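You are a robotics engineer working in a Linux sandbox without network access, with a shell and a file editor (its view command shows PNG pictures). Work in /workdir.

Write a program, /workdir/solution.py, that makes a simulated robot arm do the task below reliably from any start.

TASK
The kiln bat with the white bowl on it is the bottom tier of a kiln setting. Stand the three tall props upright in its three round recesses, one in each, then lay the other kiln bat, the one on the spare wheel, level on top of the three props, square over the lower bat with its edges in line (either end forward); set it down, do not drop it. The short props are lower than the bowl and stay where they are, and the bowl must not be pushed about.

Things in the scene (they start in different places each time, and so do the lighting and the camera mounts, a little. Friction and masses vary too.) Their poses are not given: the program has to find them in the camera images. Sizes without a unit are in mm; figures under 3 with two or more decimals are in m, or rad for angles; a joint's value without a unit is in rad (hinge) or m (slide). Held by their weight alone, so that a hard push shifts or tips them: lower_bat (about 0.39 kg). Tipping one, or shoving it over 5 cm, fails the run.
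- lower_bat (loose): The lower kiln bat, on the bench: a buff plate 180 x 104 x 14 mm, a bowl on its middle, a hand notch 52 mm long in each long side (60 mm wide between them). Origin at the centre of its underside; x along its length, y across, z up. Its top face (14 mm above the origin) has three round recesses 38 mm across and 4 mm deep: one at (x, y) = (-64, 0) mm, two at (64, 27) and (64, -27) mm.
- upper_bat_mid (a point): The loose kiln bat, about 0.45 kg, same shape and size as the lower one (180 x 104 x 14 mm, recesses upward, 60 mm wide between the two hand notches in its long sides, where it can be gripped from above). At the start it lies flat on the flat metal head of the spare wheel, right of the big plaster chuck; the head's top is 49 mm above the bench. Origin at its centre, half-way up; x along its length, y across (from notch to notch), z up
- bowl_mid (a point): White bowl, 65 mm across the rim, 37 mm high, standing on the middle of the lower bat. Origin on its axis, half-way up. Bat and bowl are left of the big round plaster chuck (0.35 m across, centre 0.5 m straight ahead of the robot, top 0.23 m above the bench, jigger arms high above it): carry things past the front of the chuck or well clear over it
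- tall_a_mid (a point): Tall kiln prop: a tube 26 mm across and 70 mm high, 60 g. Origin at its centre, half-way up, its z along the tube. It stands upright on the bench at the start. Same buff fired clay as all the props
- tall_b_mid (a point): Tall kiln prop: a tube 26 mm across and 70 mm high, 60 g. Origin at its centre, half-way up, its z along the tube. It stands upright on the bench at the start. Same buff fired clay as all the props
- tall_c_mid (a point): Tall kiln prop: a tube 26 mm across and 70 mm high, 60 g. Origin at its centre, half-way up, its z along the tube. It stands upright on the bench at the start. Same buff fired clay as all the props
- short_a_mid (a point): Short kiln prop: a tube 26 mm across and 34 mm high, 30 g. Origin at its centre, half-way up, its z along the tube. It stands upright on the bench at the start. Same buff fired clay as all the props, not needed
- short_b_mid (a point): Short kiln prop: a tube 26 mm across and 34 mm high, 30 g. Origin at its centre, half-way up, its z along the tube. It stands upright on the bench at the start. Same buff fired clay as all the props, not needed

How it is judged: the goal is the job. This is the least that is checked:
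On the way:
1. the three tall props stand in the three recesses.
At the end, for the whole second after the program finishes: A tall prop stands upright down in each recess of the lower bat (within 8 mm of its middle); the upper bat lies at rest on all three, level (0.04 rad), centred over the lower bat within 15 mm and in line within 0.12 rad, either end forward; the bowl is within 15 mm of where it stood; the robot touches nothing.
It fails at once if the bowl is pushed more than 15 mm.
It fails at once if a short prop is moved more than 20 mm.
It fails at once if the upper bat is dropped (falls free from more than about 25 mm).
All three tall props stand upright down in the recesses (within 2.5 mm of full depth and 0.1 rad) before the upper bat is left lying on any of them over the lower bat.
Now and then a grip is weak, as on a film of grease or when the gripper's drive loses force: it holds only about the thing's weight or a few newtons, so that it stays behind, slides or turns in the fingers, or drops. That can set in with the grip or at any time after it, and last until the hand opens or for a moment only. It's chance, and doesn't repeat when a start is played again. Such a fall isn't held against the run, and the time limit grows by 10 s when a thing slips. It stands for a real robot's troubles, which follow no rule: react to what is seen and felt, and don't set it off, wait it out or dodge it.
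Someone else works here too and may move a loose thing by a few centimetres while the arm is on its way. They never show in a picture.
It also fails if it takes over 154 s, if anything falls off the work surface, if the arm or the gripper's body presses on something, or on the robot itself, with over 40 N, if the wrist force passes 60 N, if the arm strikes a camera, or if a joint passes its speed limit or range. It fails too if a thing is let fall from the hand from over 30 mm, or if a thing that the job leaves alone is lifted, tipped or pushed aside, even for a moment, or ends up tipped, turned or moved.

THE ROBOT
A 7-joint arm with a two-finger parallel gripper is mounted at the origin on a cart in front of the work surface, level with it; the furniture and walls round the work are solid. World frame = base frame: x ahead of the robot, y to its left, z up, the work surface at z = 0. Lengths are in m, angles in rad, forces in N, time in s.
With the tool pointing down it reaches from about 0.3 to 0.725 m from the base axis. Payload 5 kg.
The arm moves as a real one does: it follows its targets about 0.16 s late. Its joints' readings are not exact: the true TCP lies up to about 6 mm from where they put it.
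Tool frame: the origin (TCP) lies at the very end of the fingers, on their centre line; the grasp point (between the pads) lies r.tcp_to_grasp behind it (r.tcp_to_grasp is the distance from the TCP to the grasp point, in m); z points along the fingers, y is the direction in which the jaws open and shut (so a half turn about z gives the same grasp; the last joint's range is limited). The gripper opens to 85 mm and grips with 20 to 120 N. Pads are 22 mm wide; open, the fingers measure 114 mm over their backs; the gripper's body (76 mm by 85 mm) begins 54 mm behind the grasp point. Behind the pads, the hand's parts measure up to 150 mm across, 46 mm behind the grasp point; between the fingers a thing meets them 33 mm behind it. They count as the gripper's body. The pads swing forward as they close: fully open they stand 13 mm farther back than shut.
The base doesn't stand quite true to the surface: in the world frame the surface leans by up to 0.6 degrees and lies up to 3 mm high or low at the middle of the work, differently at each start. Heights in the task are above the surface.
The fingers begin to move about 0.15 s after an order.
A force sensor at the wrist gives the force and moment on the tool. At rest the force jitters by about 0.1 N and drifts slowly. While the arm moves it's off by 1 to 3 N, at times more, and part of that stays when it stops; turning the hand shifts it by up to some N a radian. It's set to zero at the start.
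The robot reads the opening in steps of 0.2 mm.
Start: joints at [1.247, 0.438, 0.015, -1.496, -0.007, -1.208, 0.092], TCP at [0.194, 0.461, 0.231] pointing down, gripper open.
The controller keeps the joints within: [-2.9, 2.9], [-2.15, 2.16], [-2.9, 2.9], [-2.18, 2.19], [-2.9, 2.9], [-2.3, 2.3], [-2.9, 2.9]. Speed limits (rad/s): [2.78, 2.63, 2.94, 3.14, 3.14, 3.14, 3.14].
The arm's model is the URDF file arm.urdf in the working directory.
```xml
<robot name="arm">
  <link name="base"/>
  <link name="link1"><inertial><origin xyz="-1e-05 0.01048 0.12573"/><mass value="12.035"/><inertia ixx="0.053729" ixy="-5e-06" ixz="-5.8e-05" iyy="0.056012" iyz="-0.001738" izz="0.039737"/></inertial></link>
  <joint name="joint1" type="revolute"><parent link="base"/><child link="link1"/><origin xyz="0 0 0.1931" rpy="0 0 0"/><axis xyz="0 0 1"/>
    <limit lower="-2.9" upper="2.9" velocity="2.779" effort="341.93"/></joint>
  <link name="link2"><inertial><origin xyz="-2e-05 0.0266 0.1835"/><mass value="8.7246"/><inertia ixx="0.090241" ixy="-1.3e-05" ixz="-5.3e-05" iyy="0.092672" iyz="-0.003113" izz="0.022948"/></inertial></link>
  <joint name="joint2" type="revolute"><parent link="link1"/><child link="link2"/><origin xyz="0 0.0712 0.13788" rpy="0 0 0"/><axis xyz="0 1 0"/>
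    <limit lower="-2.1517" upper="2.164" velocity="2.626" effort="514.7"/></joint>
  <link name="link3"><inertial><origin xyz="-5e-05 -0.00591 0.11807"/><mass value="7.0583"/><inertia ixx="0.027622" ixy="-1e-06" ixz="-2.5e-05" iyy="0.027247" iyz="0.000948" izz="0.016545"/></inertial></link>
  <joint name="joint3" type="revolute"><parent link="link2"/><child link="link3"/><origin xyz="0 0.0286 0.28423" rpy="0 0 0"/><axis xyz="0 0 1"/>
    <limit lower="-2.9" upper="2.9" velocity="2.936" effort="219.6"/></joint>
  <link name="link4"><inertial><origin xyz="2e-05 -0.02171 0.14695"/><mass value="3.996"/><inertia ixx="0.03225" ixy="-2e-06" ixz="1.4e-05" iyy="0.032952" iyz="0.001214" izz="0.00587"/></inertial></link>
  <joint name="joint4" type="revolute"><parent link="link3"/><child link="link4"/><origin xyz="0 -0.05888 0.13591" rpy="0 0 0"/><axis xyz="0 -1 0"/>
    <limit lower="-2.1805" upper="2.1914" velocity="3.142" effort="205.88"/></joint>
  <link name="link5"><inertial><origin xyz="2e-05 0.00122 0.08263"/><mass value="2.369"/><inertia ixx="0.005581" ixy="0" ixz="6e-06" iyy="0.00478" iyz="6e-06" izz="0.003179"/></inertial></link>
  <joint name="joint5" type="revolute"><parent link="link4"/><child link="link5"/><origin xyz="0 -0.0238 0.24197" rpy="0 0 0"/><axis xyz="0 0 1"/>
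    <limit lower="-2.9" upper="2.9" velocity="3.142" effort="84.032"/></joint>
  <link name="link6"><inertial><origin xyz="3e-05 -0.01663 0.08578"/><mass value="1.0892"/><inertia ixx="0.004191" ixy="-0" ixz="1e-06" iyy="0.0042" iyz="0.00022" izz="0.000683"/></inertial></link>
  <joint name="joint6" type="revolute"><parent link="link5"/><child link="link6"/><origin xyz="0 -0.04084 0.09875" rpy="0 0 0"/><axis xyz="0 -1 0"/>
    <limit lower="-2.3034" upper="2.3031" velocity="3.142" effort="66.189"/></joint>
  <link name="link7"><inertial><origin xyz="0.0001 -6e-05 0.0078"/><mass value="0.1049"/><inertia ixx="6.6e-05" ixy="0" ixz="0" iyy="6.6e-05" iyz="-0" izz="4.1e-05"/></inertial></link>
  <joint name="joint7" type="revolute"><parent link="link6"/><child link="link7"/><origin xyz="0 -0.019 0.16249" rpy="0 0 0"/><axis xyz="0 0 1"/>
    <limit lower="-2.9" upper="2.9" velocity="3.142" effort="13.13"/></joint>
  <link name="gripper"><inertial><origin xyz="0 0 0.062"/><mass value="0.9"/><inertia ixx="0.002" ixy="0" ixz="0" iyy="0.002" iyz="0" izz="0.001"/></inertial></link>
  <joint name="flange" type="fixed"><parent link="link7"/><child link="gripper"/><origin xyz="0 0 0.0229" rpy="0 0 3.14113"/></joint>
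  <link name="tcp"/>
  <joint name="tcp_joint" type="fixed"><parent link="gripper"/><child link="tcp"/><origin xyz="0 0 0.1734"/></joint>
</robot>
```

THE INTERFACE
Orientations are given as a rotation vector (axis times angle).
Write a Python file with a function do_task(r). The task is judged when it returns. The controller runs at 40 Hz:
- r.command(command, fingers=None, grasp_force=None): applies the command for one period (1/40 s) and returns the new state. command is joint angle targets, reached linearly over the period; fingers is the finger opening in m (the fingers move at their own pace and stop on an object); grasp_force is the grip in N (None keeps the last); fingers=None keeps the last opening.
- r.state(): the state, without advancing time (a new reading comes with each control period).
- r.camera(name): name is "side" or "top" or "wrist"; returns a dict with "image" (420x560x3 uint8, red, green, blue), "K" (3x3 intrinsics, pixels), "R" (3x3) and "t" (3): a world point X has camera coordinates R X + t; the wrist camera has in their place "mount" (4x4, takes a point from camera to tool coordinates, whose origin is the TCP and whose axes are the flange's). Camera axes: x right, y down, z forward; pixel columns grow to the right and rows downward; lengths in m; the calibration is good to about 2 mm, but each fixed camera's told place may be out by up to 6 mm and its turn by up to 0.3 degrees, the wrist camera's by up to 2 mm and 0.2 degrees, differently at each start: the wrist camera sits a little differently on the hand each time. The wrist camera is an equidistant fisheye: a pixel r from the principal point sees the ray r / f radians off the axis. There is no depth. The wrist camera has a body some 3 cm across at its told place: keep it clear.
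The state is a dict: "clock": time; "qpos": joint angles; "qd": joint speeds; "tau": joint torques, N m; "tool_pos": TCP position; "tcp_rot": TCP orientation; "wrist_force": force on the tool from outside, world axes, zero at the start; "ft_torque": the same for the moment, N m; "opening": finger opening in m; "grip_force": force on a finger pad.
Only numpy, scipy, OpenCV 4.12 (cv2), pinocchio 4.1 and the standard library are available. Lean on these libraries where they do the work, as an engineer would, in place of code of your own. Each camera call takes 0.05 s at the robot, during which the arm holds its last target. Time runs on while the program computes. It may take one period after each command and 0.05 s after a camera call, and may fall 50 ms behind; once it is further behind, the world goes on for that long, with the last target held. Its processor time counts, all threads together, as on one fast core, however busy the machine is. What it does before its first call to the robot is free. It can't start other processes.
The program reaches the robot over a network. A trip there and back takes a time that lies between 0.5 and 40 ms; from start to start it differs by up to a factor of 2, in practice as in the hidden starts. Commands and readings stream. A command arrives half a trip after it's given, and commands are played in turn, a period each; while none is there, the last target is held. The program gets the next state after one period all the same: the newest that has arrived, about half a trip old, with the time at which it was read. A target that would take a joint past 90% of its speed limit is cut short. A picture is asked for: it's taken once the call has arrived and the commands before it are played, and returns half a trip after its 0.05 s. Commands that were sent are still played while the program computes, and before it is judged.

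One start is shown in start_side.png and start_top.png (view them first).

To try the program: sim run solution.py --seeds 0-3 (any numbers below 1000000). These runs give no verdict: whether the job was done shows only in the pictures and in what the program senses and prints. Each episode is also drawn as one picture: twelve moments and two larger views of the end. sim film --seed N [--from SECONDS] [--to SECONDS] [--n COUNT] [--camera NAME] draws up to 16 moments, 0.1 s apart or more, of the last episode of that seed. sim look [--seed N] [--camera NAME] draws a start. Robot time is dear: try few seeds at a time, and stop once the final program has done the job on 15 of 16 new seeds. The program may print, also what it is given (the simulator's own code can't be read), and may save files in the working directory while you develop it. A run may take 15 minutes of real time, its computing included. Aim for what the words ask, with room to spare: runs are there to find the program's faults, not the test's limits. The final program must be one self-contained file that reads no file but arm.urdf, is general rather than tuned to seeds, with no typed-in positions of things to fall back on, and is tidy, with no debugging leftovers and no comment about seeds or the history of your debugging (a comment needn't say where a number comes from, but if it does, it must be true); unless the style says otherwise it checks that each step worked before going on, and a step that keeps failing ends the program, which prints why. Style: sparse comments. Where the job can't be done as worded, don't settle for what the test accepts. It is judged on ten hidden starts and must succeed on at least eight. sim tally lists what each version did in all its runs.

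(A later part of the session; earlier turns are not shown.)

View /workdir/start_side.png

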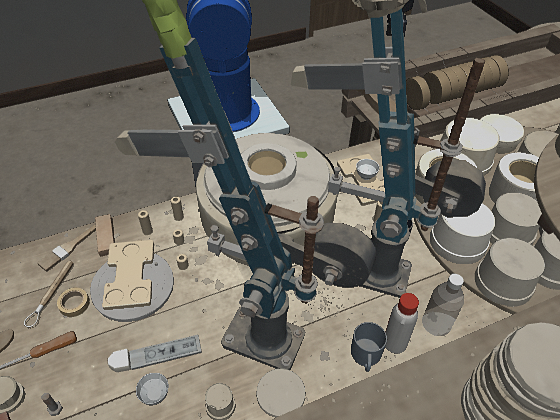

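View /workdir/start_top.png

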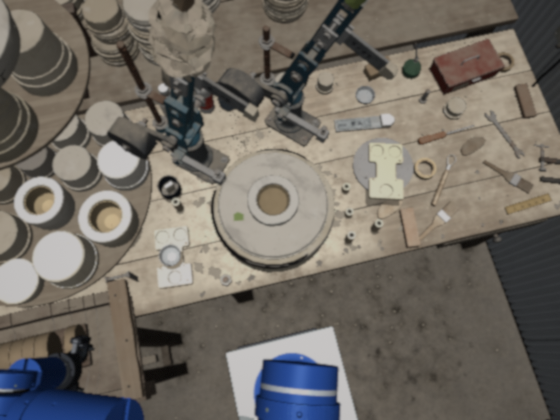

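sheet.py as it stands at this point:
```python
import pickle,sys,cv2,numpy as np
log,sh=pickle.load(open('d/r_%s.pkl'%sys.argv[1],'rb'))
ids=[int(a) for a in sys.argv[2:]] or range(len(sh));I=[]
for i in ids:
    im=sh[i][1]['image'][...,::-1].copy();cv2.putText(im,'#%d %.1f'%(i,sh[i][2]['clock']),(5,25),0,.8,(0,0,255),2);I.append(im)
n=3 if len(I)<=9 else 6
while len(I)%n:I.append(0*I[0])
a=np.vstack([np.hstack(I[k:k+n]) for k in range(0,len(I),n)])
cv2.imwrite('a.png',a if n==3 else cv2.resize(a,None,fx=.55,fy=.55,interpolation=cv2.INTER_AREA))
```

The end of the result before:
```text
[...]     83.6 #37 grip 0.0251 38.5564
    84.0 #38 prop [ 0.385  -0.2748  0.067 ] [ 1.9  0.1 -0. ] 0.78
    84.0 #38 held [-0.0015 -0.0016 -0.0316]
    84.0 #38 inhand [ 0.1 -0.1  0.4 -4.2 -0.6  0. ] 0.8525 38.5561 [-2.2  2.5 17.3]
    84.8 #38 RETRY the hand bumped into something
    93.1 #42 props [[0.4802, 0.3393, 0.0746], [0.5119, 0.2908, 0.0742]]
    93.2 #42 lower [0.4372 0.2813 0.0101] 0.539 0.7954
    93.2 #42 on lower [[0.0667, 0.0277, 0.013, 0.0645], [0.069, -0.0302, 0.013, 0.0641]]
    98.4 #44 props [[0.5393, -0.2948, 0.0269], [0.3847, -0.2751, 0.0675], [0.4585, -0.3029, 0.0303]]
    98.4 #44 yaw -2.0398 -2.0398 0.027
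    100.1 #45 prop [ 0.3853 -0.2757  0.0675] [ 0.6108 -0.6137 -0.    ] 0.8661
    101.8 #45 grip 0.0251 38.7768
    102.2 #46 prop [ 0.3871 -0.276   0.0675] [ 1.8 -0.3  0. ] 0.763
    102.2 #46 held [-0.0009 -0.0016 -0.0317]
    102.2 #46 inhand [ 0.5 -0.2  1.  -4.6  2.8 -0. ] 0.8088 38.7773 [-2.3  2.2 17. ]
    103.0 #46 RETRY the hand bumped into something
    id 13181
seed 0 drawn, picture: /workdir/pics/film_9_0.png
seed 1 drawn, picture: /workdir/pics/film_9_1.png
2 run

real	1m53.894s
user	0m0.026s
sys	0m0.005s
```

```bash
cd /workdir; cat > tr.py <<'E'
import pickle,sys,numpy as np
np.set_printoptions(precision=2,suppress=True)
log,sh=pickle.load(open('d/r_%s.pkl'%sys.argv[1],'rb'))
a,b=map(float,sys.argv[2:4]);n=int(sys.argv[4]) if len(sys.argv)>4 else 1
for k,s in log[::n]:
    if a<=s['clock']<=b:print('%.2f'%s['clock'],s['tool_pos']*1e3,s['wrist_force'],'%.1f %.1f'%(s['opening']*1e3,s['grip_force']))
E
python3 tr.py 85117 74.7 76; echo; python3 tr.py 85117 11.8 12.7 2; echo; python3 tr.py 85117 20.5 21.5 2; python3 sheet.py 85117 5 6 8 9 17 18 29 31 33
```

View /workdir/a.png

```text
74.71 [ 548.74 -418.64   40.2 ] [ 0.97 -0.94  0.23] 78.0 0.0
74.73 [ 548.76 -418.65   40.04] [ 0.84 -0.84  0.41] 78.0 0.0
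74.76 [ 548.78 -418.67   39.9 ] [ 0.77 -0.92  0.36] 78.0 0.0
74.78 [ 548.79 -418.68   39.73] [ 0.77 -0.92  0.37] 78.0 0.0
74.81 [ 548.81 -418.69   39.57] [ 0.67 -0.96  0.49] 78.0 0.0
74.83 [ 548.82 -418.69   39.4 ] [ 0.66 -0.99  0.2 ] 78.0 0.0
74.86 [ 548.82 -418.7    39.22] [ 0.81 -1.05  0.26] 78.0 0.0
74.88 [ 548.83 -418.7    39.03] [ 0.84 -1.12  0.04] 78.0 0.0
74.91 [ 548.83 -418.71   38.84] [ 0.8  -1.15  0.37] 78.0 0.0
74.93 [ 548.83 -418.7    38.64] [ 0.86 -1.09  0.1 ] 78.0 0.0
74.96 [ 548.83 -418.7    38.45] [ 0.59 -0.5   4.03] 78.0 2.2
74.98 [ 548.84 -418.71   38.38] [-0.43  1.01 12.13] 78.0 6.0
75.01 [ 548.83 -418.71   38.34] [-0.35  1.63 17.88] 78.0 8.7
75.03 [ 548.83 -418.71   38.34] [-0.21  1.41 18.27] 78.0 9.0
75.06 [ 548.83 -418.71   38.34] [-0.19  1.37 18.3 ] 78.0 9.0
75.08 [ 548.83 -418.71   38.34] [-0.15  1.39 18.04] 78.0 8.9
75.11 [ 548.83 -418.71   38.34] [-0.28  1.37 17.99] 78.0 8.9
75.13 [ 548.83 -418.71   38.34] [-0.24  1.46 18.07] 78.0 8.9
75.16 [ 548.83 -418.7    38.33] [-0.11  1.7  18.11] 78.0 8.9
75.18 [ 548.83 -418.71   38.33] [-0.29  1.41 18.15] 78.0 8.9
75.21 [ 548.83 -418.71   38.33] [-0.25  1.2  18.35] 78.0 8.9
75.23 [ 548.83 -418.71   38.34] [-0.35  1.61 18.24] 78.0 8.9
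75.26 [ 548.83 -418.71   38.33] [-0.25  1.69 18.25] 78.0 8.9
75.28 [ 548.83 -418.71   38.33] [-0.26  1.45 18.28] 78.0 8.9
75.31 [ 548.83 -418.71   38.34] [-0.33  1.09 18.2 ] 78.0 8.9
75.33 [ 548.83 -418.71   38.34] [ 0.02  1.38 18.03] 78.0 8.9
75.36 [ 548.83 -418.71   38.34] [-0.24  1.46 18.19] 78.0 8.9
75.38 [ 548.83 -418.71   38.34] [-0.18  1.54 18.28] 78.0 8.9
75.41 [ 548.83 -418.71   38.34] [-0.22  1.46 18.05] 78.0 8.9
75.43 [ 548.83 -418.71   38.34] [-0.29  1.56 18.32] 78.0 8.9
75.46 [ 548.83 -418.71   38.34] [-0.16  1.33 18.33] 78.0 8.9
75.48 [ 548.83 -418.71   38.33] [-0.21  1.32 18.1 ] 78.0 8.9
75.51 [ 548.83 -418.71   38.33] [-0.13  1.62 18.05] 78.0 8.9
75.53 [ 549.06 -418.47   38.78] [ 3.97 25.83 76.18] 76.0 38.1

11.80 [ 393.56 -361.26   37.38] [-0.23 -1.79  0.12] 48.0 0.0
11.85 [ 393.61 -361.28   35.77] [-0.54 -2.13  0.06] 48.0 0.0
11.90 [ 393.69 -361.33   34.74] [-0.05 -1.99 -0.22] 48.0 0.0
11.95 [ 393.82 -361.42   34.21] [ 0.04 -1.97 -0.29] 48.0 0.0
12.00 [ 393.98 -361.53   34.06] [-0.21 -1.88  0.04] 48.0 0.0
12.05 [ 394.12 -361.64   34.05] [-0.46 -1.83 -0.11] 48.0 0.0
12.10 [ 394.22 -361.69   34.05] [-0.33 -2.01 -0.11] 48.0 0.0
12.15 [ 394.25 -361.71   34.04] [-0.2  -1.85  0.07] 48.0 0.0
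12.20 [ 394.26 -361.72   34.03] [-0.12 -1.83  0.09] 42.1 0.0
12.25 [ 394.25 -361.71   34.02] [-0.15 -1.77 -0.01] 34.7 0.0
12.30 [ 394.24 -361.7    34.01] [-0.39 -1.73 -0.16] 27.3 0.0
12.35 [ 394.28 -361.75   34.07] [-0.11 -1.54 11.89] 25.1 38.7
12.40 [ 394.28 -361.75   34.07] [-0.42 -1.37 11.12] 25.1 38.7
12.45 [ 394.28 -361.75   34.07] [-0.38 -1.52 11.2 ] 25.1 38.7
12.50 [ 394.28 -361.75   34.07] [-0.17 -1.5  11.29] 25.1 38.7
12.55 [ 394.27 -361.75   34.07] [-0.31 -1.51 11.22] 25.1 38.7
12.60 [ 394.28 -361.75   34.07] [-0.04 -1.54 11.19] 25.1 38.7
12.65 [ 394.28 -361.75   34.07] [-0.23 -1.42 11.23] 25.1 38.7
12.70 [ 394.28 -361.75   34.07] [-0.19 -1.31 11.04] 25.1 38.7

20.52 [512.78 249.25  51.23] [ 0.66 -1.22 -0.35] 25.1 39.2
20.57 [512.78 249.25  50.83] [ 0.83 -1.15 -0.48] 25.1 39.2
20.62 [512.78 249.25  50.42] [ 0.96 -1.06 -0.58] 25.1 39.2
20.67 [512.78 249.25  50.02] [ 0.96 -0.99 -0.54] 25.1 39.2
20.72 [512.78 249.25  49.62] [ 0.77 -1.16 -0.48] 25.1 39.2
20.77 [512.78 249.25  49.22] [ 0.63 -1.04 -0.39] 25.1 39.2
20.82 [512.79 249.25  48.82] [ 0.8  -1.11 -0.41] 25.1 39.2
20.87 [512.78 249.25  48.42] [ 0.74 -1.01 -0.49] 25.1 39.2
20.92 [512.78 249.25  48.02] [ 0.42 -1.01 -0.55] 25.1 39.2
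20.97 [512.79 249.25  47.62] [ 0.86 -1.24 -0.61] 25.1 39.2
21.02 [512.83 249.24  47.32] [-1.   -1.68 12.43] 25.1 40.2
21.07 [512.86 249.23  47.24] [-2.03 -2.18 25.25] 25.1 41.6
21.12 [512.88 249.23  47.24] [-2.46 -2.26 25.  ] 25.1 41.6
21.17 [512.88 249.23  47.25] [-2.4  -2.42 25.26] 25.1 41.6
21.22 [512.87 249.23  47.24] [-2.08 -2.61 25.32] 25.1 41.6
21.27 [512.87 249.24  47.24] [-2.3  -2.35 25.24] 25.1 41.6
21.32 [512.87 249.23  47.24] [-2.32 -2.34 24.81] 25.1 41.6
21.37 [512.87 249.23  47.24] [-2.31 -2.42 25.17] 25.1 41.6
21.42 [512.87 249.23  47.24] [-2.45 -2.41 25.17] 25.1 41.6
21.47 [512.81 249.25  47.14] [ 1.17 -1.09  0.82] 31.0 0.0
```

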